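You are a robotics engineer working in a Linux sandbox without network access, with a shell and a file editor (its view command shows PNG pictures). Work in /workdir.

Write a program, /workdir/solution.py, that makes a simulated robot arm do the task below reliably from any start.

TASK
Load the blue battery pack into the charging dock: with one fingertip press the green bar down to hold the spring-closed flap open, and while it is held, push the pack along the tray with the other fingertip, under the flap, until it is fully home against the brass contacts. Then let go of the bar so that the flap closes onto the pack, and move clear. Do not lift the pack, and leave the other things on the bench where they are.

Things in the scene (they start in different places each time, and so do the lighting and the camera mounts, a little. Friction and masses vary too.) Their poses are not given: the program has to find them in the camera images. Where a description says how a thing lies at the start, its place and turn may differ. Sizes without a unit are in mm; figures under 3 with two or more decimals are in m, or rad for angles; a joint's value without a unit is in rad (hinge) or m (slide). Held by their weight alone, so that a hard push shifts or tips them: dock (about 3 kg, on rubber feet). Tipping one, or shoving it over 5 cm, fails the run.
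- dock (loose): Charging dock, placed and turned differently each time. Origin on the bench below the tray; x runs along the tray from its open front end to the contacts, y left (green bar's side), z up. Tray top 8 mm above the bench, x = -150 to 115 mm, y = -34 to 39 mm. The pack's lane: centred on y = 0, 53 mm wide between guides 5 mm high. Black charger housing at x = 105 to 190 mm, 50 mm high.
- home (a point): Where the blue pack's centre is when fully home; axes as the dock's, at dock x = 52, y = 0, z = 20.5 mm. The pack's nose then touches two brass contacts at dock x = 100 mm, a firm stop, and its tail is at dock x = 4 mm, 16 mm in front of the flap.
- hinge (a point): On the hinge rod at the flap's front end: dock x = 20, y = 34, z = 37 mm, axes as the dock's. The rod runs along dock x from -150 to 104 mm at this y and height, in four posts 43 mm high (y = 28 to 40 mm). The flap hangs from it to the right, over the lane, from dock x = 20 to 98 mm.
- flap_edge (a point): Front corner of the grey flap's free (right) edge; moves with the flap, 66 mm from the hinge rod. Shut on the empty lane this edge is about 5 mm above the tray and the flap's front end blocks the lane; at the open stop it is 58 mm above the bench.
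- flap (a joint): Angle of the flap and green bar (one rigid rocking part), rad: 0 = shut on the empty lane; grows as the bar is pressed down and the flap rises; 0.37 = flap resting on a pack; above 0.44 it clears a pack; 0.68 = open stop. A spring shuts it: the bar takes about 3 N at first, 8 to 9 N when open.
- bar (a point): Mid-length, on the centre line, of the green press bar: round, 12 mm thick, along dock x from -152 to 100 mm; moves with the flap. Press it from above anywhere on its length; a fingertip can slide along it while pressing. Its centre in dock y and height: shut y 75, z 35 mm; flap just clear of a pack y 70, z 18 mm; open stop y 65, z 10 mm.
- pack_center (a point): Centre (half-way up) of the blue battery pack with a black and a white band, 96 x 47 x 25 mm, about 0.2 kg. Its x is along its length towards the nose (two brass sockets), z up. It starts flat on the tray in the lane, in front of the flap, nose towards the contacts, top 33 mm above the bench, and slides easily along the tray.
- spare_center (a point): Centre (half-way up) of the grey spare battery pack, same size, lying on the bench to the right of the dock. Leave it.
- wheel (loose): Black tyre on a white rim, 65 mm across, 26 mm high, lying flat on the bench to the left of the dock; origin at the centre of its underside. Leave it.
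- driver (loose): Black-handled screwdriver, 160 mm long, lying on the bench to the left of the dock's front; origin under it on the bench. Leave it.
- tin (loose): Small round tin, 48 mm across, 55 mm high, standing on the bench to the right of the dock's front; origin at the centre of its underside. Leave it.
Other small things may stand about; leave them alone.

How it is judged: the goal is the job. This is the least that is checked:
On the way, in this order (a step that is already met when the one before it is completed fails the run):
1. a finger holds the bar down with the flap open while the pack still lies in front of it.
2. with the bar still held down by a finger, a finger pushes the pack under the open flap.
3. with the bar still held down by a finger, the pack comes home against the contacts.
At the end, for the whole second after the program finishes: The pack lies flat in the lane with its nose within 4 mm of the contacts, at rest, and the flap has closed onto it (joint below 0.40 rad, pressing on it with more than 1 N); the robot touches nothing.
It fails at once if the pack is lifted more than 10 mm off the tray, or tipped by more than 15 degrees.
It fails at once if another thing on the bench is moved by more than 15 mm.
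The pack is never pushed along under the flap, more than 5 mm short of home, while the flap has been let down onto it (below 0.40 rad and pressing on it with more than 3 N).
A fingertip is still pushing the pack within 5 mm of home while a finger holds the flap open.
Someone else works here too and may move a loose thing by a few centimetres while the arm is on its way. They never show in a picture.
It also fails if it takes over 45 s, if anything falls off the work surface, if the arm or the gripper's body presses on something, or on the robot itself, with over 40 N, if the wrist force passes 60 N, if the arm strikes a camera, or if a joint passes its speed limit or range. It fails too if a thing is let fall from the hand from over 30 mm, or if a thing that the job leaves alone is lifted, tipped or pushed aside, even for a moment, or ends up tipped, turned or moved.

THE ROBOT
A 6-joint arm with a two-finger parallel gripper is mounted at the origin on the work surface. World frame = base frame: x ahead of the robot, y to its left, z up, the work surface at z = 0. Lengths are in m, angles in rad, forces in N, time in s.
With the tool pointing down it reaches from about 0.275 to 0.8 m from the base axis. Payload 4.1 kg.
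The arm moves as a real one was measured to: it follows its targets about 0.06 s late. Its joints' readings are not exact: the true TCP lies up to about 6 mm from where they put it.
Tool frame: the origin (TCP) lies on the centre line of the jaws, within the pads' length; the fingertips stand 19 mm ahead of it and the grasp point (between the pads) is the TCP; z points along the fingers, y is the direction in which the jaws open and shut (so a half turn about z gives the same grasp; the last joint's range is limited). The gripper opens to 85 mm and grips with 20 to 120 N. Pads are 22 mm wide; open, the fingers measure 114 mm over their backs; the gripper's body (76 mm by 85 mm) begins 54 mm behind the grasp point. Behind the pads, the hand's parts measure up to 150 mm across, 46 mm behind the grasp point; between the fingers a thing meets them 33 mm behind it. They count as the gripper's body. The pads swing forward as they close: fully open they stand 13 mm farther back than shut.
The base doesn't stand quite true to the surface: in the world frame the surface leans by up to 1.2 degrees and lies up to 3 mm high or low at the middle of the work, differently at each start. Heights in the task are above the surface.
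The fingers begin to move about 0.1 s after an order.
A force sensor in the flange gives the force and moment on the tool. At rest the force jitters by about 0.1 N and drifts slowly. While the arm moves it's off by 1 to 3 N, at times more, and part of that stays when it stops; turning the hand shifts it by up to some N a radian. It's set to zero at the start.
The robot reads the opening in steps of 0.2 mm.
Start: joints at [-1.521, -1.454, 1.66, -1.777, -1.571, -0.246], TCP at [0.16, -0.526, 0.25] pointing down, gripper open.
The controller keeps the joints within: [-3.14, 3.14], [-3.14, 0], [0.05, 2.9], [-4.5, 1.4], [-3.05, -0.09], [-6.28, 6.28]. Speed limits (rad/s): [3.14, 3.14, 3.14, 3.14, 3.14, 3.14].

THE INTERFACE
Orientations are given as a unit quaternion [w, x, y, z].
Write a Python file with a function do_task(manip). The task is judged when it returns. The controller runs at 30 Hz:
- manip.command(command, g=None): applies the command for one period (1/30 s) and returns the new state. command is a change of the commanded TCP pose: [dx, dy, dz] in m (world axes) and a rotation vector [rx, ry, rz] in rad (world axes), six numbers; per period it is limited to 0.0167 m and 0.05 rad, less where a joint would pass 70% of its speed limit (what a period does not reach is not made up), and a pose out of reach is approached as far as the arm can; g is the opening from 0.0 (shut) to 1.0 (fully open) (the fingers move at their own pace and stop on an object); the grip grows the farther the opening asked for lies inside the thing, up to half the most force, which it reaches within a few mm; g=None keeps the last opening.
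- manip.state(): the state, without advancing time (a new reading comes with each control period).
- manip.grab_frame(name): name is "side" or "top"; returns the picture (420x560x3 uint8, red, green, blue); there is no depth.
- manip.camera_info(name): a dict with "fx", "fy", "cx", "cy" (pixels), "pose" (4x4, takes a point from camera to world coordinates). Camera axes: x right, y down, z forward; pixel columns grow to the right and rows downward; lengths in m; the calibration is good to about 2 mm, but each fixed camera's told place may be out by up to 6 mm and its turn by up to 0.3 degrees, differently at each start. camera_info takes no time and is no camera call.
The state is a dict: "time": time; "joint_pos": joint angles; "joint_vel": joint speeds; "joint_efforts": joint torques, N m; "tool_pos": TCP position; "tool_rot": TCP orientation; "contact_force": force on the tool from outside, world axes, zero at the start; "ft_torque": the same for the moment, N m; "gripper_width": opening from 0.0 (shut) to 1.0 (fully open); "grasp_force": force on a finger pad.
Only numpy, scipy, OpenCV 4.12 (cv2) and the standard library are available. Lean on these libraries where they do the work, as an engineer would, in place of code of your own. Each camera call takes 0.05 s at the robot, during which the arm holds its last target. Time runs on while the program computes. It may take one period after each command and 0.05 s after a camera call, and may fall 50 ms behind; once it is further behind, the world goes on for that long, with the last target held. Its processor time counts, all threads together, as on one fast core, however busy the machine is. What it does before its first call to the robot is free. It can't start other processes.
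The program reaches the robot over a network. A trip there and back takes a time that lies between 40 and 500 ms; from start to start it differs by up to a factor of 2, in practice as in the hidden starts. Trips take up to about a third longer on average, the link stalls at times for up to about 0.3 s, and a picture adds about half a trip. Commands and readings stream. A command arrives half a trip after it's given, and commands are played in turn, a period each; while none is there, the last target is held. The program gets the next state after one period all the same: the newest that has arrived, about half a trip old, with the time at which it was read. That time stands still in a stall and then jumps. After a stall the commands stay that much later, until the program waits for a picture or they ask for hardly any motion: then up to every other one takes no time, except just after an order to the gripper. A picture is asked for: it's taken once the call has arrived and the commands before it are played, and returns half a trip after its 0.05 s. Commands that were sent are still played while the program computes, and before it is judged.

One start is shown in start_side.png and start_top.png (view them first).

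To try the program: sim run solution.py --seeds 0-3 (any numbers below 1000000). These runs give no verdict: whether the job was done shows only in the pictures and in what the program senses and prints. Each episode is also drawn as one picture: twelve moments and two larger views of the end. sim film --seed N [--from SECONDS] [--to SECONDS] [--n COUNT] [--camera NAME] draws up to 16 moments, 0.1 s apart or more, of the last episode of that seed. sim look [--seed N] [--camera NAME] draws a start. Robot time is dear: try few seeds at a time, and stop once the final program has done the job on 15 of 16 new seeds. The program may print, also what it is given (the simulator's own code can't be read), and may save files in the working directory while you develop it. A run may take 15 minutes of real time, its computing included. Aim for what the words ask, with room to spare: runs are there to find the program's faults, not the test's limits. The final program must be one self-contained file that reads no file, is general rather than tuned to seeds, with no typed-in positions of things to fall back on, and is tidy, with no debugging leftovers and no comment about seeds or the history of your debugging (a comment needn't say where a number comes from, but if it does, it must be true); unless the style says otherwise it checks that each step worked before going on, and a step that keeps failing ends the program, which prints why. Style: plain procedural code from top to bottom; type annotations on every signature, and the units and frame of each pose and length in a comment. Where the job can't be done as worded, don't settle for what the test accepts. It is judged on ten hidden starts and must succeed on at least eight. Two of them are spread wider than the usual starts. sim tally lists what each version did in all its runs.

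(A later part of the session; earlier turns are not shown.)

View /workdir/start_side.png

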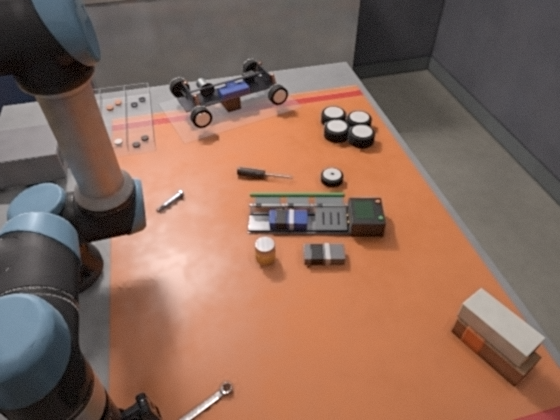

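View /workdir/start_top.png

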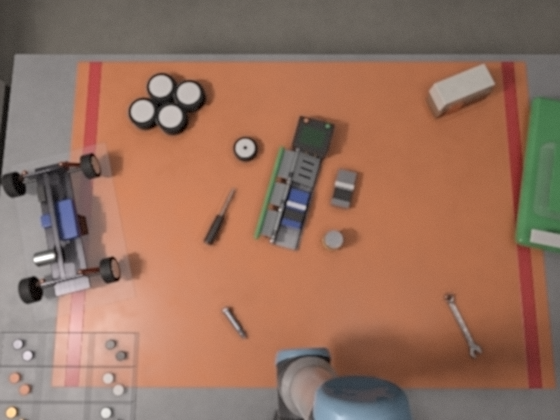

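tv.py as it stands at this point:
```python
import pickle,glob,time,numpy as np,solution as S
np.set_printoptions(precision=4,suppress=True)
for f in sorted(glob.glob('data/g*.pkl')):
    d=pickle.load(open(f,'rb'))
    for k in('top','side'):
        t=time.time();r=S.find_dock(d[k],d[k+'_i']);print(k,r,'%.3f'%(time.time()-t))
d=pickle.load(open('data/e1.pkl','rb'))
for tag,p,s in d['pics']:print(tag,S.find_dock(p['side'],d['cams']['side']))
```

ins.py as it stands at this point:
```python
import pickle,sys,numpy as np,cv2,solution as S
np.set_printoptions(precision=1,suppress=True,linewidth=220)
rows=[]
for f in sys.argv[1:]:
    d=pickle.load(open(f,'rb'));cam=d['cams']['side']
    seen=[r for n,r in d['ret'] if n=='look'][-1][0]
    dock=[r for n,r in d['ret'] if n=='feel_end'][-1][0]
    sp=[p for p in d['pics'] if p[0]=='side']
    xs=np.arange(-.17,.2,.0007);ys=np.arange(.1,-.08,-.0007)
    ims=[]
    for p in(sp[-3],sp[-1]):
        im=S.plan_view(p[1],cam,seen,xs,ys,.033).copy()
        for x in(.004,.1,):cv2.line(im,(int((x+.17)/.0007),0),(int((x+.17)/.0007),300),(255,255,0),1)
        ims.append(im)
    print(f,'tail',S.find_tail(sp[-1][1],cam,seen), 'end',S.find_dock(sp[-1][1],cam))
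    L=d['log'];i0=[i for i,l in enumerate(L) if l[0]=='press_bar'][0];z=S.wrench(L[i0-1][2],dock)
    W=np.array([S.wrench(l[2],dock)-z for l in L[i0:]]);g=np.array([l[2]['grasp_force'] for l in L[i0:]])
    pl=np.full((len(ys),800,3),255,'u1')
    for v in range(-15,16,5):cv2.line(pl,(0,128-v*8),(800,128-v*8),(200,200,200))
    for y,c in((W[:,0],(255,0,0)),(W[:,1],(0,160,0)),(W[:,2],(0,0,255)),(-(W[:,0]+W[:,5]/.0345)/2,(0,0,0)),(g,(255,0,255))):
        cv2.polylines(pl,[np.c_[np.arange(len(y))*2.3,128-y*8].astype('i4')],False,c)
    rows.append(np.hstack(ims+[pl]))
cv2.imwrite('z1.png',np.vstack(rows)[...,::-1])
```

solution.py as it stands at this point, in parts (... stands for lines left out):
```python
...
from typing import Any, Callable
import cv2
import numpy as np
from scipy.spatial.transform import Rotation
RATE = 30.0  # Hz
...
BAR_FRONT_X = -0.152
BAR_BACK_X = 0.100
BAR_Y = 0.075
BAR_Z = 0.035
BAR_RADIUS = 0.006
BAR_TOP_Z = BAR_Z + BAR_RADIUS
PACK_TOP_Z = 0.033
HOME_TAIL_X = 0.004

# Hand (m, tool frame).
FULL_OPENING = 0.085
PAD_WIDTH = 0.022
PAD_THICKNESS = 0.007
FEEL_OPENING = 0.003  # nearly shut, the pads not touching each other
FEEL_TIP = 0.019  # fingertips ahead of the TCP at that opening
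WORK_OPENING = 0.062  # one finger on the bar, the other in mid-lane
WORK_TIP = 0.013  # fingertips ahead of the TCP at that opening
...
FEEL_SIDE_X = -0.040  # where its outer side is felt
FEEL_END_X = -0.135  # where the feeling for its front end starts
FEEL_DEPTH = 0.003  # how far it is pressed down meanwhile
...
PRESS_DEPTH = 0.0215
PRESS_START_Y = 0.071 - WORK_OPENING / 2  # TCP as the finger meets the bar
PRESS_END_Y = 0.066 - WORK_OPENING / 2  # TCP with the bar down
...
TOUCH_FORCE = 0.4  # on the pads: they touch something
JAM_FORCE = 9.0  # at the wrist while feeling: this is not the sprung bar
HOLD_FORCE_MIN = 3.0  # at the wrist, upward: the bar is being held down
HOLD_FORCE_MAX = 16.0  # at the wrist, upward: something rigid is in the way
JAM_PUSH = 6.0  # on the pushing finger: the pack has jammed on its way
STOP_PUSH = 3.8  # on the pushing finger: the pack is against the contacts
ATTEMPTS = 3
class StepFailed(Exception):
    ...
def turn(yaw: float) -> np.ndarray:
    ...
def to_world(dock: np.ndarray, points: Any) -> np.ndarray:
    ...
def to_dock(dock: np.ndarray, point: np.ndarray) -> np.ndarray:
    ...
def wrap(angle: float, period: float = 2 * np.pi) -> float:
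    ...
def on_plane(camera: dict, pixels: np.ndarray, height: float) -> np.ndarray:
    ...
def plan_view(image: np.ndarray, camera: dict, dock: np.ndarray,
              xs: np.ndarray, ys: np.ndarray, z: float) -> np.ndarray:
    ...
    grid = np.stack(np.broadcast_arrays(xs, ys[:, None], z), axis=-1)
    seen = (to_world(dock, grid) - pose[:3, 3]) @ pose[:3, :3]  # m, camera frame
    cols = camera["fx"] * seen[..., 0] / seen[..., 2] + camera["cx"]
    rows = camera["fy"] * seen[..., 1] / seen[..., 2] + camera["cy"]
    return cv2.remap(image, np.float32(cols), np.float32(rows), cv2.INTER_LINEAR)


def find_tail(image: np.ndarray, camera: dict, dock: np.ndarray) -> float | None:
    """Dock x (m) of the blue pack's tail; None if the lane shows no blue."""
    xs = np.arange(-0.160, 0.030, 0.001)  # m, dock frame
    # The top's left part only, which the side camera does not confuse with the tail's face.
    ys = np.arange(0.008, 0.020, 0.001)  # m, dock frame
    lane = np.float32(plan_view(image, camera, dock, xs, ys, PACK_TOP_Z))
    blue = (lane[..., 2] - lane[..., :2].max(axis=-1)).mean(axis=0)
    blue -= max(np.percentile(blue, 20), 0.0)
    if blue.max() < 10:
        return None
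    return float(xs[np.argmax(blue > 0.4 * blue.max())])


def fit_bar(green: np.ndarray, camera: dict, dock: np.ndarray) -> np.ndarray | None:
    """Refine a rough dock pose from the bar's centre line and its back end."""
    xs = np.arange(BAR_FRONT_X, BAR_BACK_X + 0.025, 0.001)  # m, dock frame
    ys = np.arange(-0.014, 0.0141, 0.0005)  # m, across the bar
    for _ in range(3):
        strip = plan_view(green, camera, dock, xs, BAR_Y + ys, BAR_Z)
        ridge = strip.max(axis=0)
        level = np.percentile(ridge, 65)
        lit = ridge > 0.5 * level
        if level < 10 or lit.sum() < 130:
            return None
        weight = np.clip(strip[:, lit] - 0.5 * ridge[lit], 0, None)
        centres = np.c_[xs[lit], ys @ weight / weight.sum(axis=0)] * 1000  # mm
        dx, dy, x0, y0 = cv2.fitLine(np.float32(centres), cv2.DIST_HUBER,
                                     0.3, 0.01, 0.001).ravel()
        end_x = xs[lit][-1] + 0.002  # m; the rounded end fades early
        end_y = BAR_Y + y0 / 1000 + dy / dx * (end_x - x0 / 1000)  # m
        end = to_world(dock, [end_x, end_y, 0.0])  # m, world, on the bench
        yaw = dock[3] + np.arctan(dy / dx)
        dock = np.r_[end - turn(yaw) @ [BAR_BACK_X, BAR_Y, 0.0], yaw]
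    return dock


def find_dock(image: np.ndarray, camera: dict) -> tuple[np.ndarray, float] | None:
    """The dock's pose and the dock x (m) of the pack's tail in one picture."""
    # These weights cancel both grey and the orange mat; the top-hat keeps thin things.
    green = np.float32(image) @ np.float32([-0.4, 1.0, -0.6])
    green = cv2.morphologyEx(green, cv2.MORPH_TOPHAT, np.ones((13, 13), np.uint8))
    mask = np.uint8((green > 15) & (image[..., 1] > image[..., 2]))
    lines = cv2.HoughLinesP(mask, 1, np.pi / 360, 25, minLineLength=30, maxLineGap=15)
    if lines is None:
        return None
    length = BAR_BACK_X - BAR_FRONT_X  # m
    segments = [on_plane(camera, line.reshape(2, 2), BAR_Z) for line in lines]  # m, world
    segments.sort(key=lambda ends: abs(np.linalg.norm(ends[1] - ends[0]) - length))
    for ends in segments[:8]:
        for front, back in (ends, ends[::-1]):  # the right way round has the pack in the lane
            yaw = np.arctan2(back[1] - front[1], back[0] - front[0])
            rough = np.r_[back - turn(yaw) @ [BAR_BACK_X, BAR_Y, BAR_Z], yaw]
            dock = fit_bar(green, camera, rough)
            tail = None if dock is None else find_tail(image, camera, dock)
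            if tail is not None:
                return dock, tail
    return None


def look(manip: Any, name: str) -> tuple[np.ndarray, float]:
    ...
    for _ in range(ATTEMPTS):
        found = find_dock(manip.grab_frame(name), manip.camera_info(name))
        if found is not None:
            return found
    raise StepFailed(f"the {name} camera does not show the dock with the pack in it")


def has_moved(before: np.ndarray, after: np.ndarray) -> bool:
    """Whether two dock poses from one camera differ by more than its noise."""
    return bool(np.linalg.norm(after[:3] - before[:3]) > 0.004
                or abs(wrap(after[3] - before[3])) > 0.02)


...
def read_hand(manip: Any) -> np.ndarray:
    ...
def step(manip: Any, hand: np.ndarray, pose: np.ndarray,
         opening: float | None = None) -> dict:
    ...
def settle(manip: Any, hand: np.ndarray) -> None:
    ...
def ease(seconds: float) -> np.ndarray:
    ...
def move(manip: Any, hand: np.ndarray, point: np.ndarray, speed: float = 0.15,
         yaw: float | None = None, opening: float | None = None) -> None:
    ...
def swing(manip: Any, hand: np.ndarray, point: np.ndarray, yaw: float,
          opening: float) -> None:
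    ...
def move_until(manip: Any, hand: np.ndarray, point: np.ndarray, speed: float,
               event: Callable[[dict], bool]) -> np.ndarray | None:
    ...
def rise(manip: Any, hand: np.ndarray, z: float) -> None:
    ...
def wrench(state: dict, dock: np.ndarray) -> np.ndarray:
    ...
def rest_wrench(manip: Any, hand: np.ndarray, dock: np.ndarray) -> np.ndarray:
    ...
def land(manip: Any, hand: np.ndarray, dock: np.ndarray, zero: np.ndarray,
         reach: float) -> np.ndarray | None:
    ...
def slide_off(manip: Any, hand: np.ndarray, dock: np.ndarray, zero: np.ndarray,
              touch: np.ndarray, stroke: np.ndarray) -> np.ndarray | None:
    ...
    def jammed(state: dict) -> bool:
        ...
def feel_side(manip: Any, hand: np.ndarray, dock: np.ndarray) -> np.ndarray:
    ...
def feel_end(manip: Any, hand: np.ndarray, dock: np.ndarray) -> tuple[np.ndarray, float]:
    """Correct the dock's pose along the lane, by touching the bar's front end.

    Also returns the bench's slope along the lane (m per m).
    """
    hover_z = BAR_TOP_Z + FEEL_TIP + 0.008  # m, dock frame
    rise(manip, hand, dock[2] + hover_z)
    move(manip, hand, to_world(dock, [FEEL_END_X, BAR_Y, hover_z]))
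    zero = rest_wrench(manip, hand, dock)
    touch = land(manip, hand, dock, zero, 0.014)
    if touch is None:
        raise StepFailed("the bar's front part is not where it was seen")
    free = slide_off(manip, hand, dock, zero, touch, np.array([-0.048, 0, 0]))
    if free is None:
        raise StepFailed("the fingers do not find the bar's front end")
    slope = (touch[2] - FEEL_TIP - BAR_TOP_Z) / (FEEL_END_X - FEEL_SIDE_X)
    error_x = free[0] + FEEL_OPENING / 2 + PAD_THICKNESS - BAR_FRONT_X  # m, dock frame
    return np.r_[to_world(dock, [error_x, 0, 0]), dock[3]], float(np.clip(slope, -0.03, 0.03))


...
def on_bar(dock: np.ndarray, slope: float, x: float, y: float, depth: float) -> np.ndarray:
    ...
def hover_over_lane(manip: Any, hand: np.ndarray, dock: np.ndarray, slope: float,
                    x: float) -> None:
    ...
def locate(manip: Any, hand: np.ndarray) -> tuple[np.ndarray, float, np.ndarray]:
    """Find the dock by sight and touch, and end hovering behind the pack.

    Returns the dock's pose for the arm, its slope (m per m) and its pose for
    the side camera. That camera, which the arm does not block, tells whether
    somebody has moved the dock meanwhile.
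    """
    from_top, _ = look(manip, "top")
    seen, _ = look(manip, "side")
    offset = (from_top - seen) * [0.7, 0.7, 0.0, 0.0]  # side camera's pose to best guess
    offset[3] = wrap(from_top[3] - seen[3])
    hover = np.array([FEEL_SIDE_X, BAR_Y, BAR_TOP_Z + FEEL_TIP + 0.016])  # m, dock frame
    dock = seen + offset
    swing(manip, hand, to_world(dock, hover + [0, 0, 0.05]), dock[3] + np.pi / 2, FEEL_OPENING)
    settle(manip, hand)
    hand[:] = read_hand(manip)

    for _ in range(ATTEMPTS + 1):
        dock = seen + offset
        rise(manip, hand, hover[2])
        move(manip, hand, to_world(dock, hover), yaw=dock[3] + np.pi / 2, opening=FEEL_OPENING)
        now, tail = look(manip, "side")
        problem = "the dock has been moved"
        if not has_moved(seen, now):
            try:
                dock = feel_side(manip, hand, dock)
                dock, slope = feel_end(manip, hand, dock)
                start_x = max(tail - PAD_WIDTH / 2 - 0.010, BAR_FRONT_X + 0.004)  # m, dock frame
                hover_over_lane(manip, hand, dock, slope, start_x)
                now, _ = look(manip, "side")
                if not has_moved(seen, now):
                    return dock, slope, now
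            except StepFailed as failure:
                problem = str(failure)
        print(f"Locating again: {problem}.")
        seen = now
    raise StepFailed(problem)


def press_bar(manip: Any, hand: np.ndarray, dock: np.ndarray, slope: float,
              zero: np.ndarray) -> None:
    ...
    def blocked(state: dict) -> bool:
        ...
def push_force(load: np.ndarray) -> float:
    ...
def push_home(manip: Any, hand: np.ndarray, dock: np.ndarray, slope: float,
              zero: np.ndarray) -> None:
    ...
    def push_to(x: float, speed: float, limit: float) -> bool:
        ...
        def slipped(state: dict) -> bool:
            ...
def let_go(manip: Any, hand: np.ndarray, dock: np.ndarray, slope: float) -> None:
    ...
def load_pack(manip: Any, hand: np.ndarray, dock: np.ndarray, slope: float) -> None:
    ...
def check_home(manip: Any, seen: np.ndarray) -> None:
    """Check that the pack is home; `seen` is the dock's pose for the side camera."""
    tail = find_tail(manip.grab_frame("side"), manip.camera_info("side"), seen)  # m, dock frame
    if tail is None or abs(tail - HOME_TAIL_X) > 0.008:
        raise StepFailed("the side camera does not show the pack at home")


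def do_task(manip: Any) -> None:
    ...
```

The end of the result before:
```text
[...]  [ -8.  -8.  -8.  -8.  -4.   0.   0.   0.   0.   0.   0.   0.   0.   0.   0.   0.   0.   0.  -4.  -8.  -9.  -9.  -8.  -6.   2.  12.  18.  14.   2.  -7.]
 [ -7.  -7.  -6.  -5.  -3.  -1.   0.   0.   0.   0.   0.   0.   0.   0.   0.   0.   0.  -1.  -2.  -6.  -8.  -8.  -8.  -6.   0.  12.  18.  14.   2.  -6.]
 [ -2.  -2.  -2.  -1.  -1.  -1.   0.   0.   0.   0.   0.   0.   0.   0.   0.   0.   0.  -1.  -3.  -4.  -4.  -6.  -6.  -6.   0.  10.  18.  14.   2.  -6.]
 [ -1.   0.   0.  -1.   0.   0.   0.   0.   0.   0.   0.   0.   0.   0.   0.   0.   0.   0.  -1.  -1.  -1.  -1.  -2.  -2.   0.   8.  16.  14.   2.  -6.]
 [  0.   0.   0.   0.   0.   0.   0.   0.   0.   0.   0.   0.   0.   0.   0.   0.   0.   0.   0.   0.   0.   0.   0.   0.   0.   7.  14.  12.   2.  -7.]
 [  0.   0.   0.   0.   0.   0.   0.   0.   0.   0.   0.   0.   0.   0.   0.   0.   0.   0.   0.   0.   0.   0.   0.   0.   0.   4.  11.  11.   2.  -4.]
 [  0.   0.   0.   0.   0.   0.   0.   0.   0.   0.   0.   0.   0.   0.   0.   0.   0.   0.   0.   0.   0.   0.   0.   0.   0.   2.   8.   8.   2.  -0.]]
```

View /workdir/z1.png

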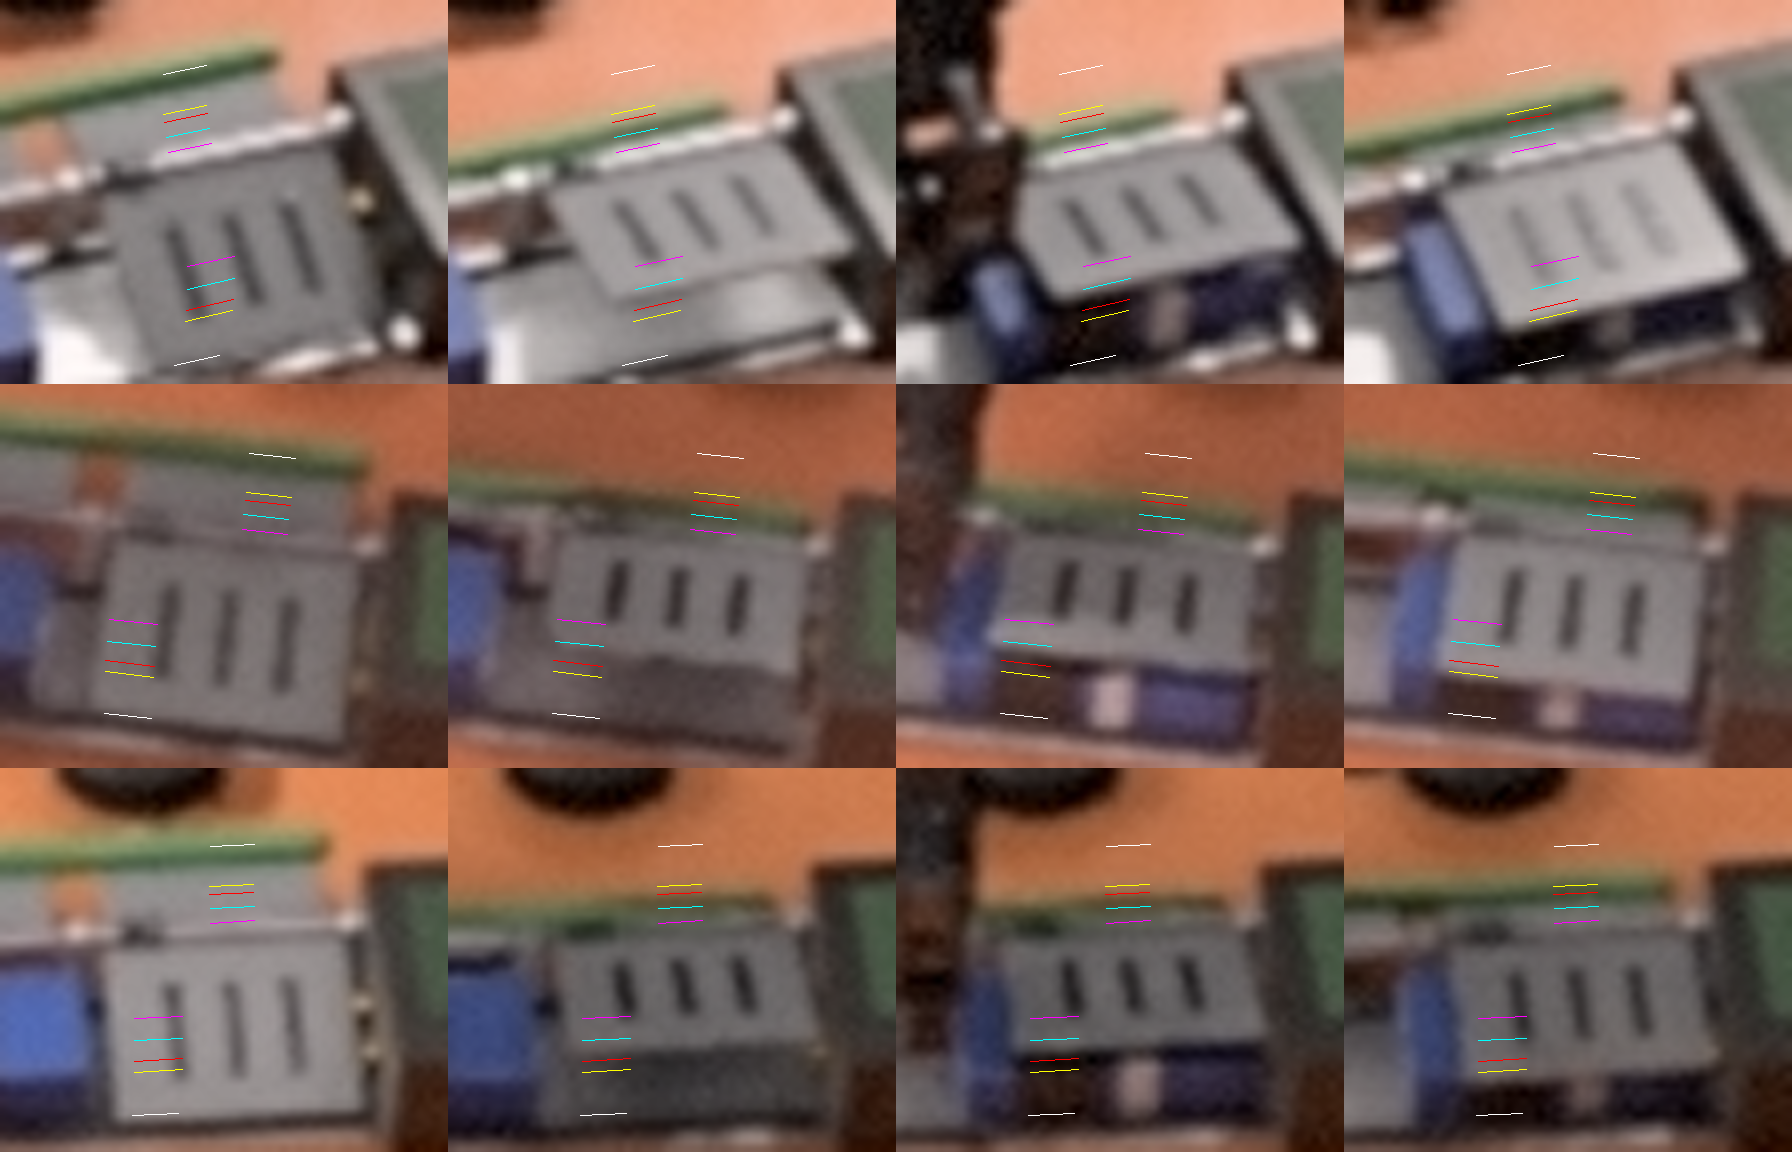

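```bash
cd /workdir; python3 - <<'E'
s=open('solution.py').read()
def rep(a,b):
    global s
    assert s.count(a)==1,a
    s=s.replace(a,b)
a=s.index("def find_tail");b=s.index("def fit_bar")
s=s[:a]+'''def lane_blue(image: np.ndarray, camera: dict, dock: np.ndarray) -> np.ndarray:
    """How blue the picture is at each of LANE_XS, at the height of the pack's top."""
    # The top's left part only, which the side camera does not confuse with the tail's face.
    ys = np.arange(0.004, 0.018, 0.001)  # m, dock frame
    lane = plan_view(image, camera, dock, LANE_XS, ys, PACK_TOP_Z)
    return lane.mean(axis=0) @ [-0.5, -0.5, 1.0]


def find_tail(blue: np.ndarray) -> float | None:
    """Dock x (m) of the pack's tail from the lane's blueness; None if it has none."""
    contrast = blue - np.percentile(blue, 25)
    if blue.max() < 0 or contrast.max() < 12:
        return None
    return float(LANE_XS[np.argmax(contrast > 0.5 * contrast.max())])


'''+s[b:]
a=s.index("        for front, back in (ends");b=s.index("def look")
s=s[:a]+'''        docks = []
        for front, back in (ends, ends[::-1]):
            yaw = np.arctan2(back[1] - front[1], back[0] - front[0])
            rough = np.r_[back - turn(yaw) @ [BAR_BACK_X, BAR_Y, BAR_Z], yaw]
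            if (dock := fit_bar(green, camera, rough)) is not None:
                docks.append(dock)
        if len(docks) == 2:  # the right way round has the blue pack in the lane
            dock = max(docks, key=lambda pose: lane_blue(image, camera, pose).max())
            if (tail := find_tail(lane_blue(image, camera, dock))) is not None:
                return dock, tail
    return None


'''+s[b:]
rep("HOME_TAIL_X = 0.004\n","HOME_TAIL_X = 0.004\nLANE_XS = np.arange(-0.150, 0.030, 0.001)  # where the pack's tail is looked for\n")
rep('''    tail = find_tail(manip.grab_frame("side"), manip.camera_info("side"), seen)  # m, dock frame
''','''    blue = lane_blue(manip.grab_frame("side"), manip.camera_info("side"), seen)
    tail = find_tail(blue)  # m, dock frame
''')
rep("np.clip(slope, -0.03, 0.03)","np.clip(slope, -0.045, 0.045)")
rep('''                start_x = max(tail - PAD_WIDTH / 2 - 0.010, BAR_FRONT_X + 0.004)  # m, dock frame
''','''                behind = tail - PAD_WIDTH / 2 - 0.010  # m, dock frame
                start_x = np.clip(behind, BAR_FRONT_X + 0.004, BAR_FRONT_X + 0.022)
''')
open('solution.py','w').write(s)
E
sed -i "s/S.find_tail(sp\[-1\]\[1\],cam,seen)/S.find_tail(S.lane_blue(sp[-1][1],cam,seen))/; s/, 'end',S.find_dock(sp\[-1\]\[1\],cam))/)/" ins.py
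cat > tv2.py <<'E'
import pickle,glob,numpy as np,cv2,solution as S
np.set_printoptions(precision=4,suppress=True)
rng=np.random.default_rng(0);bad=n=0
for f in sorted(glob.glob('data/r*.pkl')):
    d=pickle.load(open(f,'rb'))
    seen=[r for k,r in d['ret'] if k=='look'][-1][0]
    t=[]
    for k,im,tm in d['pics']:
        if tm>14.5:continue
        cam=d['cams'][k];ref=S.find_dock(im,cam)
        if ref is None: print('NONE',f,k,tm);continue
        t.append(round(ref[1]*1e3))
        for j in range(8):
            a=rng.uniform(-180,180) if k=='top' else rng.uniform(-25,25)
            M=cv2.getRotationMatrix2D((cam['cx'],cam['cy']),a,1)
            g=rng.uniform(.65,1.3)*rng.uniform(.94,1.06,3)
            i2=np.clip(cv2.warpAffine(im,M,(560,420))*g+rng.normal(0,2,im.shape),0,255).astype('u1')
            c2=dict(cam);c2['pose']=cam['pose'].copy();c2['pose'][:3,:3]=cam['pose'][:3,:3]@S.turn(np.radians(a))
            r=S.find_dock(i2,c2);n+=1
            if r is None or S.has_moved(ref[0],r[0]) or abs(r[1]-ref[1])>.005: bad+=1;print(f,k,tm,g,None if r is None else (r[0]-ref[0],r[1]-ref[1]))
    print(f,t,'end tail',S.find_tail(S.lane_blue(d['pics'][-1][1],d['cams']['side'],seen)))
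print(bad,n)
E
python3 tv2.py
```

```text
data/r4a4fc379.pkl side 0.25 [0.9646 0.9164 0.9235] (array([0.0042, 0.0012, 0.    , 0.0004]), -0.0050000000000000044)
data/r4a4fc379.pkl side 3.9417 [1.2377 1.2621 1.2717] (array([-0.0069, -0.0025,  0.    , -0.0003]), 0.007000000000000006)
data/r4a4fc379.pkl side 12.5583 [1.2294 1.3092 1.1879] (array([-0.0041, -0.0002, -0.    , -0.0019]), 0.0040000000000000036)
data/r4a4fc379.pkl side 12.5583 [0.7176 0.6602 0.6742] (array([ 0.004 ,  0.0011, -0.    ,  0.0002]), -0.0050000000000000044)
data/r4a4fc379.pkl [-100, -103, -104, -100] end tail -0.001999999999999863
data/r6d43e8c6.pkl top 0.0917 [0.8884 0.8468 0.8786] (array([ 0.0048,  0.0001,  0.    , -0.0013]), -0.0040000000000000036)
data/r6d43e8c6.pkl top 0.0917 [0.7024 0.7514 0.7526] (array([ 0.0053,  0.0005, -0.    , -0.    ]), -0.0050000000000000044)
data/r6d43e8c6.pkl side 3.625 [1.3162 1.2197 1.226 ] (array([-0.1386,  0.2121,  0.    , -1.8408]), -0.04300000000000004)
data/r6d43e8c6.pkl side 3.625 [0.9849 1.0721 0.984 ] (array([ 0.0047,  0.002 , -0.    ,  0.0022]), -0.0050000000000000044)
data/r6d43e8c6.pkl side 13.4333 [0.8478 0.8393 0.7941] (array([ 0.0053,  0.0009,  0.    , -0.0031]), -0.006000000000000005)
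data/r6d43e8c6.pkl [-108, -111, -107, -111] end tail 1.3877787807814457e-16
data/r8c1d9e5d.pkl top 0.1083 [1.0875 1.1444 1.1933] (array([ 0.1082, -0.6831,  0.    ,  0.1285]), -0.05600000000000005)
data/r8c1d9e5d.pkl side 13.0167 [0.8889 0.9849 0.9501] (array([ 0.0063, -0.0014,  0.    ,  0.0029]), -0.007000000000000006)
data/r8c1d9e5d.pkl side 13.0167 [0.709  0.7238 0.7431] (array([ 0.0207, -0.0068, -0.    , -0.001 ]), -0.02100000000000002)
data/r8c1d9e5d.pkl [-94, -94, -93, -93] end tail 0.0020000000000001406
data/r91b91023.pkl top 0.1 [0.8385 0.8133 0.8533] (array([ 0.0202, -0.007 ,  0.    ,  0.0021]), -0.02100000000000002)
data/r91b91023.pkl side 0.225 [0.7946 0.861  0.8317] (array([ 0.0498, -0.0143, -0.    , -0.0053]), -0.04800000000000004)
data/r91b91023.pkl side 0.225 [0.6473 0.6517 0.667 ] (array([ 0.0316, -0.0098, -0.    ,  0.0047]), -0.031000000000000028)
data/r91b91023.pkl side 0.225 [0.9569 1.0007 0.9546] (array([ 0.0411, -0.0121, -0.    ,  0.0007]), -0.04200000000000004)
data/r91b91023.pkl side 0.225 [1.2797 1.2282 1.1996] (array([ 0.0485, -0.015 , -0.    , -0.0203]), -0.04800000000000004)
data/r91b91023.pkl side 0.225 [1.1776 1.2893 1.2654] (array([ 0.0323, -0.0084, -0.    , -0.0066]), -0.03200000000000003)
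data/r91b91023.pkl side 3.8583 [1.2422 1.2714 1.1656] (array([ 0.0316,  0.0432, -0.    ,  1.3698]), -0.014000000000000012)
data/r91b91023.pkl side 3.8583 [1.0874 1.1562 1.1136] (array([ 0.0045, -0.0003, -0.    , -0.0016]), -0.0050000000000000044)
data/r91b91023.pkl side 3.8583 [0.8954 0.9972 0.9128] (array([ 0.0614, -0.0171, -0.    , -0.0113]), -0.05500000000000005)
data/r91b91023.pkl side 13.225 [1.295  1.2741 1.2414] (array([ 0.2756,  0.3631, -0.    , -1.2823]), 0.03700000000000003)
data/r91b91023.pkl [-98, -96, -95, -95] end tail 1.3877787807814457e-16
data/rbba0c674.pkl top 0.0917 [1.2688 1.2074 1.2262] (array([ 0.0588, -0.8214,  0.    , -0.0302]), -0.040000000000000036)
data/rbba0c674.pkl side 13.225 [0.64   0.6347 0.6912] (array([ 0.0066, -0.0014, -0.    ,  0.0052]), -0.006000000000000005)
data/rbba0c674.pkl side 13.225 [1.0996 1.2132 1.0989] (array([ 0.0277, -0.0073,  0.    ,  0.8131]), 0.020000000000000018)
data/rbba0c674.pkl side 13.225 [0.887  0.9217 0.8993] (array([ 0.0062, -0.0004, -0.    , -0.0012]), -0.0050000000000000044)
data/rbba0c674.pkl [-110, -112, -113, -110] end tail 0.0010000000000001397
data/rc7e6ceb3.pkl top 0.0917 [0.6463 0.6939 0.6756] (array([ 0.0422, -0.0038, -0.    ,  0.0026]), -0.04200000000000004)
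data/rc7e6ceb3.pkl side 0.2083 [0.6967 0.7243 0.7238] (array([ 0.0071, -0.0005, -0.    ,  0.0025]), -0.006000000000000005)
data/rc7e6ceb3.pkl side 3.9833 [0.6558 0.7117 0.6698] (array([ 0.017 , -0.0011,  0.    , -0.0004]), -0.016000000000000014)
data/rc7e6ceb3.pkl side 3.9833 [0.9243 0.8516 0.9196] (array([ 0.0039, -0.0011,  0.    ,  0.0011]), -0.0040000000000000036)
data/rc7e6ceb3.pkl side 3.9833 [0.7743 0.8423 0.8264] (array([ 0.0077, -0.0003,  0.    , -0.0005]), -0.007000000000000006)
data/rc7e6ceb3.pkl side 12.9167 [0.7737 0.7482 0.7712] (array([ 0.0048, -0.001 , -0.    ,  0.0034]), -0.0050000000000000044)
data/rc7e6ceb3.pkl side 12.9167 [0.8579 0.8162 0.8942] (array([ 0.0057, -0.0017, -0.    ,  0.0035]), -0.0050000000000000044)
data/rc7e6ceb3.pkl [-84, -85, -83, -84] end tail 0.0030000000000001414
data/re8a0caa9.pkl [-91, -88, -89, -90] end tail 0.0020000000000001406
33 224
```

```bash
cd /workdir; python3 - <<'E'
s=open('solution.py').read()
a=s.index("def fit_bar");b=s.index("def look")
s=s[:a]+'''def fit_bar(green: np.ndarray, camera: dict, dock: np.ndarray) -> tuple[np.ndarray, float]:
    """Refine a rough dock pose from the bar's centre line and its back end.

    Also returns how well a bar of the right length fits there (0: not at all).
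    """
    xs = np.arange(BAR_FRONT_X - 0.050, BAR_BACK_X + 0.050, 0.001)  # m, dock frame
    ys = np.arange(-0.012, 0.0121, 0.0005)  # m, across the bar
    within = (xs > BAR_FRONT_X) & (xs < BAR_BACK_X)
    for _ in range(3):
        strip = plan_view(green, camera, dock, xs, BAR_Y + ys, BAR_Z)
        ridge = strip[np.abs(ys) < 0.004].mean(axis=0)
        level = np.percentile(ridge[within], 60)
        lit = within & (ridge > 0.6 * level)
        if level < 6 or lit.sum() < 130:
            return dock, 0.0
        weight = np.clip(strip[:, lit] - 0.5 * ridge[lit], 0, None)
        centres = np.c_[xs[lit], ys @ weight / weight.sum(axis=0)] * 1000  # mm
        dx, dy, x0, y0 = cv2.fitLine(np.float32(centres), cv2.DIST_HUBER,
                                     0.3, 0.01, 0.001).ravel()
        # The best step from green to not green; the rounded end fades 2 mm early.
        end_x = xs[np.argmax(np.cumsum(ridge - 0.5 * level))] + 0.002  # m
        end_y = BAR_Y + y0 / 1000 + dy / dx * (end_x - x0 / 1000)  # m
        end = to_world(dock, [end_x, end_y, 0.0])  # m, world, on the bench
        yaw = dock[3] + np.arctan(dy / dx)
        dock = np.r_[end - turn(yaw) @ [BAR_BACK_X, BAR_Y, 0.0], wrap(yaw)]
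    return dock, max(float(ridge[within].mean() - 2 * ridge[~within].mean()), 0.0)


def find_dock(image: np.ndarray, camera: dict) -> tuple[np.ndarray, float] | None:
    """The dock's pose and the dock x (m) of the pack's tail in one picture."""
    # These weights cancel both grey and the orange mat; the top-hat keeps thin things.
    green = cv2.GaussianBlur(np.float32(image) @ np.float32([-0.4, 1.0, -0.6]), (0, 0), 0.8)
    green = cv2.morphologyEx(green, cv2.MORPH_TOPHAT, np.ones((13, 13), np.uint8))
    mask = np.uint8((green > 12) & (image[..., 1] > image[..., 2]))
    lines = cv2.HoughLinesP(mask, 1, np.pi / 360, 25, minLineLength=30, maxLineGap=15)
    if lines is None:
        return None
    length = BAR_BACK_X - BAR_FRONT_X  # m
    segments = [on_plane(camera, line.reshape(2, 2), BAR_Z) for line in lines]  # m, world
    segments.sort(key=lambda ends: abs(np.linalg.norm(ends[1] - ends[0]) - length))
    best, best_score = None, 0.0
    for ends in segments[:8]:
        for front, back in (ends, ends[::-1]):  # the right way round has the pack in the lane
            yaw = np.arctan2(back[1] - front[1], back[0] - front[0])
            rough = np.r_[back - turn(yaw) @ [BAR_BACK_X, BAR_Y, BAR_Z], yaw]
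            dock, fit = fit_bar(green, camera, rough)
            blue = lane_blue(image, camera, dock)
            tail = find_tail(blue)
            if tail is not None and fit * blue.max() > best_score:
                best, best_score = (dock, tail), fit * blue.max()
    return best


'''+s[b:]
open('solution.py','w').write(s)
E
python3 tv2.py; python3 tv.py
```

```text
data/r4a4fc379.pkl side 3.9417 [1.2377 1.2621 1.2717] (array([-0.0067, -0.0022, -0.    ,  0.0001]), 0.007000000000000006)
data/r4a4fc379.pkl side 12.5583 [1.2294 1.3092 1.1879] (array([-0.006 , -0.0008, -0.    , -0.0004]), 0.006000000000000005)
data/r4a4fc379.pkl [-100, -102, -102, -98] end tail -0.001999999999999863
data/r6d43e8c6.pkl [-108, -110, -105, -110] end tail 1.3877787807814457e-16
data/r8c1d9e5d.pkl [-93, -93, -92, -93] end tail 0.0020000000000001406
data/r91b91023.pkl side 3.8583 [1.2422 1.2714 1.1656] (array([-0.0631,  0.3821, -0.    , -1.4319]), 0.06600000000000006)
data/r91b91023.pkl side 3.8583 [0.8954 0.9972 0.9128] (array([-0.0029,  0.004 , -0.    , -0.0094]), 0.0040000000000000036)
data/r91b91023.pkl side 13.225 [1.295  1.2741 1.2414] (array([-0.1945,  0.2954,  0.    , -1.2195]), 0.03200000000000003)
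data/r91b91023.pkl [-98, -96, -95, -95] end tail 1.3877787807814457e-16
data/rbba0c674.pkl [-110, -111, -113, -110] end tail 0.0010000000000001397
data/rc7e6ceb3.pkl [-84, -85, -82, -84] end tail 0.0030000000000001414
data/re8a0caa9.pkl [-91, -88, -88, -89] end tail 0.0020000000000001406
5 224
top (array([ 0.5881,  0.0622, -0.    ,  0.3577]), -0.09999999999999995) 0.039
side (array([0.5916, 0.0455, 0.    , 0.3547]), -0.10199999999999995) 0.041
top (array([ 0.5493, -0.0013, -0.    ,  0.0659]), -0.10799999999999996) 0.030
side (array([ 0.5498, -0.0038,  0.    ,  0.0983]), -0.10999999999999996) 0.030
top (array([ 0.5975,  0.0927, -0.    , -0.2135]), -0.10499999999999995) 0.037
side (array([ 0.5972,  0.1033,  0.    , -0.192 ]), -0.10499999999999995) 0.024
top (array([ 0.5438,  0.0074,  0.    , -0.3415]), -0.09299999999999994) 0.031
side (array([ 0.5443,  0.0086,  0.    , -0.3311]), -0.09299999999999994) 0.030
top (array([ 0.5695, -0.0015, -0.    , -0.3261]), -0.09799999999999995) 0.040
side (array([ 0.5668,  0.0025,  0.    , -0.3038]), -0.09599999999999995) 0.020
top (array([ 0.5408,  0.1682, -0.    , -0.1746]), -0.10999999999999996) 0.037
side (array([ 0.5405,  0.1763,  0.    , -0.1453]), -0.11099999999999996) 0.027
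top (array([ 0.4923,  0.0482, -0.    , -0.0976]), -0.08399999999999994) 0.032
side (array([ 0.4963,  0.0583, -0.    , -0.0964]), -0.08499999999999994) 0.033
top (array([ 0.6361, -0.0093, -0.    , -0.3908]), -0.09099999999999994) 0.037
side (array([ 0.6278, -0.0083,  0.    , -0.3792]), -0.08799999999999994) 0.024
start (array([ 0.6278, -0.0083,  0.    , -0.3792]), -0.08799999999999994)
hover (array([ 0.6288, -0.0087,  0.    , -0.3774]), -0.08999999999999994)
low (array([ 0.6295, -0.0092,  0.    , -0.3725]), -0.08999999999999994)
p1 (array([ 0.6257, -0.0165, -0.    , -0.3739]), -0.08799999999999994)
p2 (array([ 0.6158, -0.0324,  0.    , -0.3717]), -0.08199999999999993)
s1 (array([ 0.6141, -0.0341, -0.    , -0.3794]), -0.010999999999999871)
home (array([ 0.633 , -0.0427,  0.    , -0.3843]), 0.007000000000000145)
end (array([ 0.6375, -0.0353,  0.    , -0.3829]), 0.005000000000000143)
```

```bash
cd /workdir; python3 - <<'E'
s=open('solution.py').read()
def rep(a,b):
    global s
    assert s.count(a)==1,a
    s=s.replace(a,b)
rep('''def find_dock(image: np.ndarray, camera: dict) -> tuple[np.ndarray, float] | None:
    """The dock's pose and the dock x (m) of the pack's tail in one picture."""
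''','''def find_dock(image: np.ndarray, camera: dict, heading: float | None) -> np.ndarray | None:
    """The dock's pose in one picture, or None.

    The bar looks the same from both ends. The right way round is the one near
    `heading` (rad, world) or, without that, the one with blue in the lane.
    """
''')
rep("(ends, ends[::-1]):  # the right way round has the pack in the lane","(ends, ends[::-1]):")
rep('''            rough = np.r_[back - turn(yaw) @ [BAR_BACK_X, BAR_Y, BAR_Z], yaw]
            dock, fit = fit_bar(green, camera, rough)
            blue = lane_blue(image, camera, dock)
            tail = find_tail(blue)
            if tail is not None and fit * blue.max() > best_score:
                best, best_score = (dock, tail), fit * blue.max()
''','''            if heading is not None and abs(wrap(yaw - heading)) > np.pi / 4:
                continue
            rough = np.r_[back - turn(yaw) @ [BAR_BACK_X, BAR_Y, BAR_Z], yaw]
            dock, score = fit_bar(green, camera, rough)
            if heading is None:
                score *= lane_blue(image, camera, dock).max()
            if score > best_score:
                best, best_score = dock, score
''')
a=s.index("def look");b=s.index("def has_moved")
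s=s[:a]+'''def look(manip: Any, name: str, heading: float | None = None) -> tuple[np.ndarray, float | None]:
    """The dock's pose as camera `name` sees it, given a rough `heading` (rad, world).

    Also returns the dock x (m) of the pack's tail, or None if glare hides it.
    """
    camera = manip.camera_info(name)
    for _ in range(ATTEMPTS):
        image = manip.grab_frame(name)
        if (dock := find_dock(image, camera, heading)) is not None:
            return dock, find_tail(lane_blue(image, camera, dock))
    raise StepFailed(f"the {name} camera does not show the dock")


'''+s[b:]
rep('''    from_top, _ = look(manip, "top")
    seen, _ = look(manip, "side")
''','''    from_top, tail = look(manip, "top")
    if tail is None:
        raise StepFailed("the top camera shows no blue pack in the lane")
    seen, _ = look(manip, "side", from_top[3])
''')
rep('''        now, tail = look(manip, "side")
''','''        now, tail_now = look(manip, "side", seen[3])
        tail = tail if tail_now is None else min(tail, tail_now)
''')
rep('now, _ = look(manip, "side")','now, _ = look(manip, "side", seen[3])')
rep("> 0.004\n                or abs(wrap(after[3] - before[3])) > 0.02)","> 0.005\n                or abs(wrap(after[3] - before[3])) > 0.02)")
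open('solution.py','w').write(s)
t=open('tv2.py').read()
t=t.replace("import pickle","import pickle",1).replace("rng=","""def fd(im,cam,h):
    d=S.find_dock(im,cam,h)
    return None if d is None else (d,S.find_tail(S.lane_blue(im,cam,d)) or 0)
rng=""",1).replace("S.find_dock(im,cam)\n","fd(im,cam,None if k=='top' else seen[3])\n").replace("S.find_dock(i2,c2)","fd(i2,c2,None if k=='top' else seen[3])")
open('tv2.py','w').write(t)
E
python3 tv2.py; sed -i 's/\[np.round(x,4) for x in r\]/[x if x is None else np.round(x,4) for x in r]/' wrap.txt
cat solution.py wrap.txt > dev.py; sim run dev.py --seeds 10-15 | grep -v -e ' land ' -e slide_off -e let_go -e press_bar -e push_home
```

```text
data/r4a4fc379.pkl side 3.9417 [1.2377 1.2621 1.2717] (array([-0.0065, -0.0021,  0.    , -0.0034]), 0.006000000000000005)
data/r4a4fc379.pkl side 12.5583 [1.2294 1.3092 1.1879] (array([-0.006 , -0.0008, -0.    , -0.0004]), 0.006000000000000005)
data/r4a4fc379.pkl [-100, -102, -102, -98] end tail -0.001999999999999863
data/r6d43e8c6.pkl [-108, -110, -105, -110] end tail 1.3877787807814457e-16
data/r8c1d9e5d.pkl [-93, -93, -92, -93] end tail 0.0020000000000001406
data/r91b91023.pkl side 3.8583 [1.2422 1.2714 1.1656] (array([ 0.263 ,  0.4208, -0.    ,  0.2837]), 0.09499999999999995)
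data/r91b91023.pkl side 13.225 [1.295  1.2741 1.2414] (array([ 0.0181, -0.003 , -0.    , -0.0381]), -0.015000000000000013)
data/r91b91023.pkl [-98, -95, -95, -95] end tail 1.3877787807814457e-16
data/rbba0c674.pkl [-110, -112, -112, -110] end tail 0.0010000000000001397
data/rc7e6ceb3.pkl [-84, -85, -82, -84] end tail 0.0030000000000001414
data/re8a0caa9.pkl [-91, -88, -88, -89] end tail 0.0020000000000001406
4 224
seed 10: ran (25.63 s)
  peaks (forces smoothed over 0.04 s; joint_speed as a share of its limit): {'wrist_N': 16.94, 'joint_speed': 0.42}
  printed:
      0.1 look [array([ 0.5639, -0.0459, -0.    , -0.2857]), np.float64(-0.096)]
      0.2 look [array([ 0.5632, -0.0347, -0.    , -0.2865]), np.float64(-0.094)]
      3.8 look [array([ 0.5631, -0.0348, -0.    , -0.2871]), np.float64(-0.094)]
      6.5 feel_side [ 0.5634 -0.0435 -0.0002 -0.2857]
     10.2 feel_end [array([ 0.5646, -0.0439, -0.0002, -0.2857]), np.float64(0.0029)]
     12.6 look [array([ 0.5637, -0.0349, -0.    , -0.2874]), np.float64(-0.098)]
    The pack met the contacts +0.3 mm from where they were expected.
    The pack is home and the hand is clear.
    data/r4de15417.pkl
seed 11: ran (25.77 s)
  peaks (forces smoothed over 0.04 s; joint_speed as a share of its limit): {'wrist_N': 18.64, 'joint_speed': 0.41}
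  printed:
      0.1 look [array([ 0.4889,  0.0707, -0.    , -0.373 ]), np.float64(-0.108)]
      0.2 look [array([ 0.4978,  0.0718,  0.    , -0.3432]), np.float64(-0.104)]
      4.0 look [array([ 0.4954,  0.0725,  0.    , -0.3452]), np.float64(-0.104)]
      7.2 feel_side [ 0.4927  0.0738 -0.0046 -0.373 ]
     11.1 feel_end [array([ 0.4953,  0.0728, -0.0046, -0.373 ]), np.float64(0.0253)]
     13.5 look [array([ 0.4979,  0.0719,  0.    , -0.3446]), np.float64(-0.107)]
    The pack met the contacts -1.4 mm from where they were expected.
    The pack is home and the hand is clear.
    data/r2af7222f.pkl
seed 12: ran (25.85 s, 0.06 s of it while the program computed)
  peaks (forces smoothed over 0.04 s; joint_speed as a share of its limit): {'wrist_N': 17.99, 'joint_speed': 0.41}
  printed:
      0.1 look [array([ 0.5013,  0.18  , -0.    , -0.2531]), np.float64(-0.102)]
      0.3 look [array([ 0.494 ,  0.1806,  0.    , -0.2144]), np.float64(-0.101)]
      4.3 look [array([ 0.4937,  0.1805,  0.    , -0.2147]), np.float64(-0.1)]
      7.1 feel_side [ 0.4986  0.1783 -0.002  -0.2531]
     11.1 feel_end [array([ 0.4995,  0.1781, -0.002 , -0.2531]), np.float64(0.0326)]
     13.5 look [array([ 0.4946,  0.1805,  0.    , -0.2142]), np.float64(-0.102)]
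    The pack met the contacts -1.3 mm from where they were expected.
    The pack is home and the hand is clear.
    data/r8af58807.pkl
seed 13: ran (26.12 s)
  peaks (forces smoothed over 0.04 s; joint_speed as a share of its limit): {'wrist_N': 21.3, 'joint_speed': 0.41}
  printed:
      0.1 look [array([ 0.5036,  0.112 , -0.    , -0.1917]), np.float64(-0.109)]
      0.2 look [array([ 0.4944,  0.1122,  0.    , -0.1817]), np.float64(-0.11)]
      4.1 look [array([ 0.4948,  0.1122,  0.    , -0.1831]), np.float64(-0.111)]
      6.6 feel_side [ 0.5002  0.1088  0.0005 -0.1917]
     10.8 feel_end [array([ 0.4977,  0.1092,  0.0005, -0.1917]), np.float64(0.0045)]
     13.2 look [array([ 0.4945,  0.1122,  0.    , -0.1805]), np.float64(-0.109)]
    The pack met the contacts -0.7 mm from where they were expected.
    The pack is home and the hand is clear.
    data/r30bd7b43.pkl
seed 14: ran (25.68 s)
  peaks (forces smoothed over 0.04 s; joint_speed as a share of its limit): {'wrist_N': 16.89, 'joint_speed': 0.43}
  printed:
      0.1 look [array([ 0.521 ,  0.06  , -0.    ,  0.2901]), np.float64(-0.093)]
      0.2 look [array([0.5218, 0.0493, 0.    , 0.3125]), np.float64(-0.095)]
      3.8 look [array([0.5217, 0.0493, 0.    , 0.3114]), np.float64(-0.095)]
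      6.8 feel_side [ 0.5215  0.0559 -0.0021  0.2901]
     10.5 feel_end [array([ 0.5256,  0.0572, -0.0021,  0.2901]), np.float64(0.024)]
     13.0 look [array([0.5217, 0.0493, 0.    , 0.3139]), np.float64(-0.095)]
    The pack met the contacts -0.2 mm from where they were expected.
    The pack is home and the hand is clear.
    data/re9e6e91e.pkl
seed 15: ran (26.32 s)
  peaks (forces smoothed over 0.04 s; joint_speed as a share of its limit): {'wrist_N': 18.38, 'joint_speed': 0.42}
  printed:
      0.1 look [array([ 0.5645,  0.0987, -0.    , -0.3626]), np.float64(-0.096)]
      0.2 look [array([ 0.5621,  0.0936,  0.    , -0.3465]), np.float64(-0.094)]
      4.1 look [array([ 0.5618,  0.0939,  0.    , -0.3518]), np.float64(-0.094)]
      7.4 feel_side [ 0.564   0.0976 -0.0012 -0.3626]
     11.5 feel_end [array([ 0.5646,  0.0974, -0.0012, -0.3626]), np.float64(0.0144)]
     13.9 look [array([ 0.5617,  0.0937,  0.    , -0.3474]), np.float64(-0.093)]
    The pack met the contacts -0.9 mm from where they were expected.
    The pack is home and the hand is clear.
    data/r229901a7.pkl
seed 10 drawn, picture: /workdir/pics/film_22_10.png
seed 11 drawn, picture: /workdir/pics/film_22_11.png
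seed 12 drawn, picture: /workdir/pics/film_22_12.png
seed 13 drawn, picture: /workdir/pics/film_22_13.png
seed 14 drawn, picture: /workdir/pics/film_22_14.png
seed 15 drawn, picture: /workdir/pics/film_22_15.png
6 run
```

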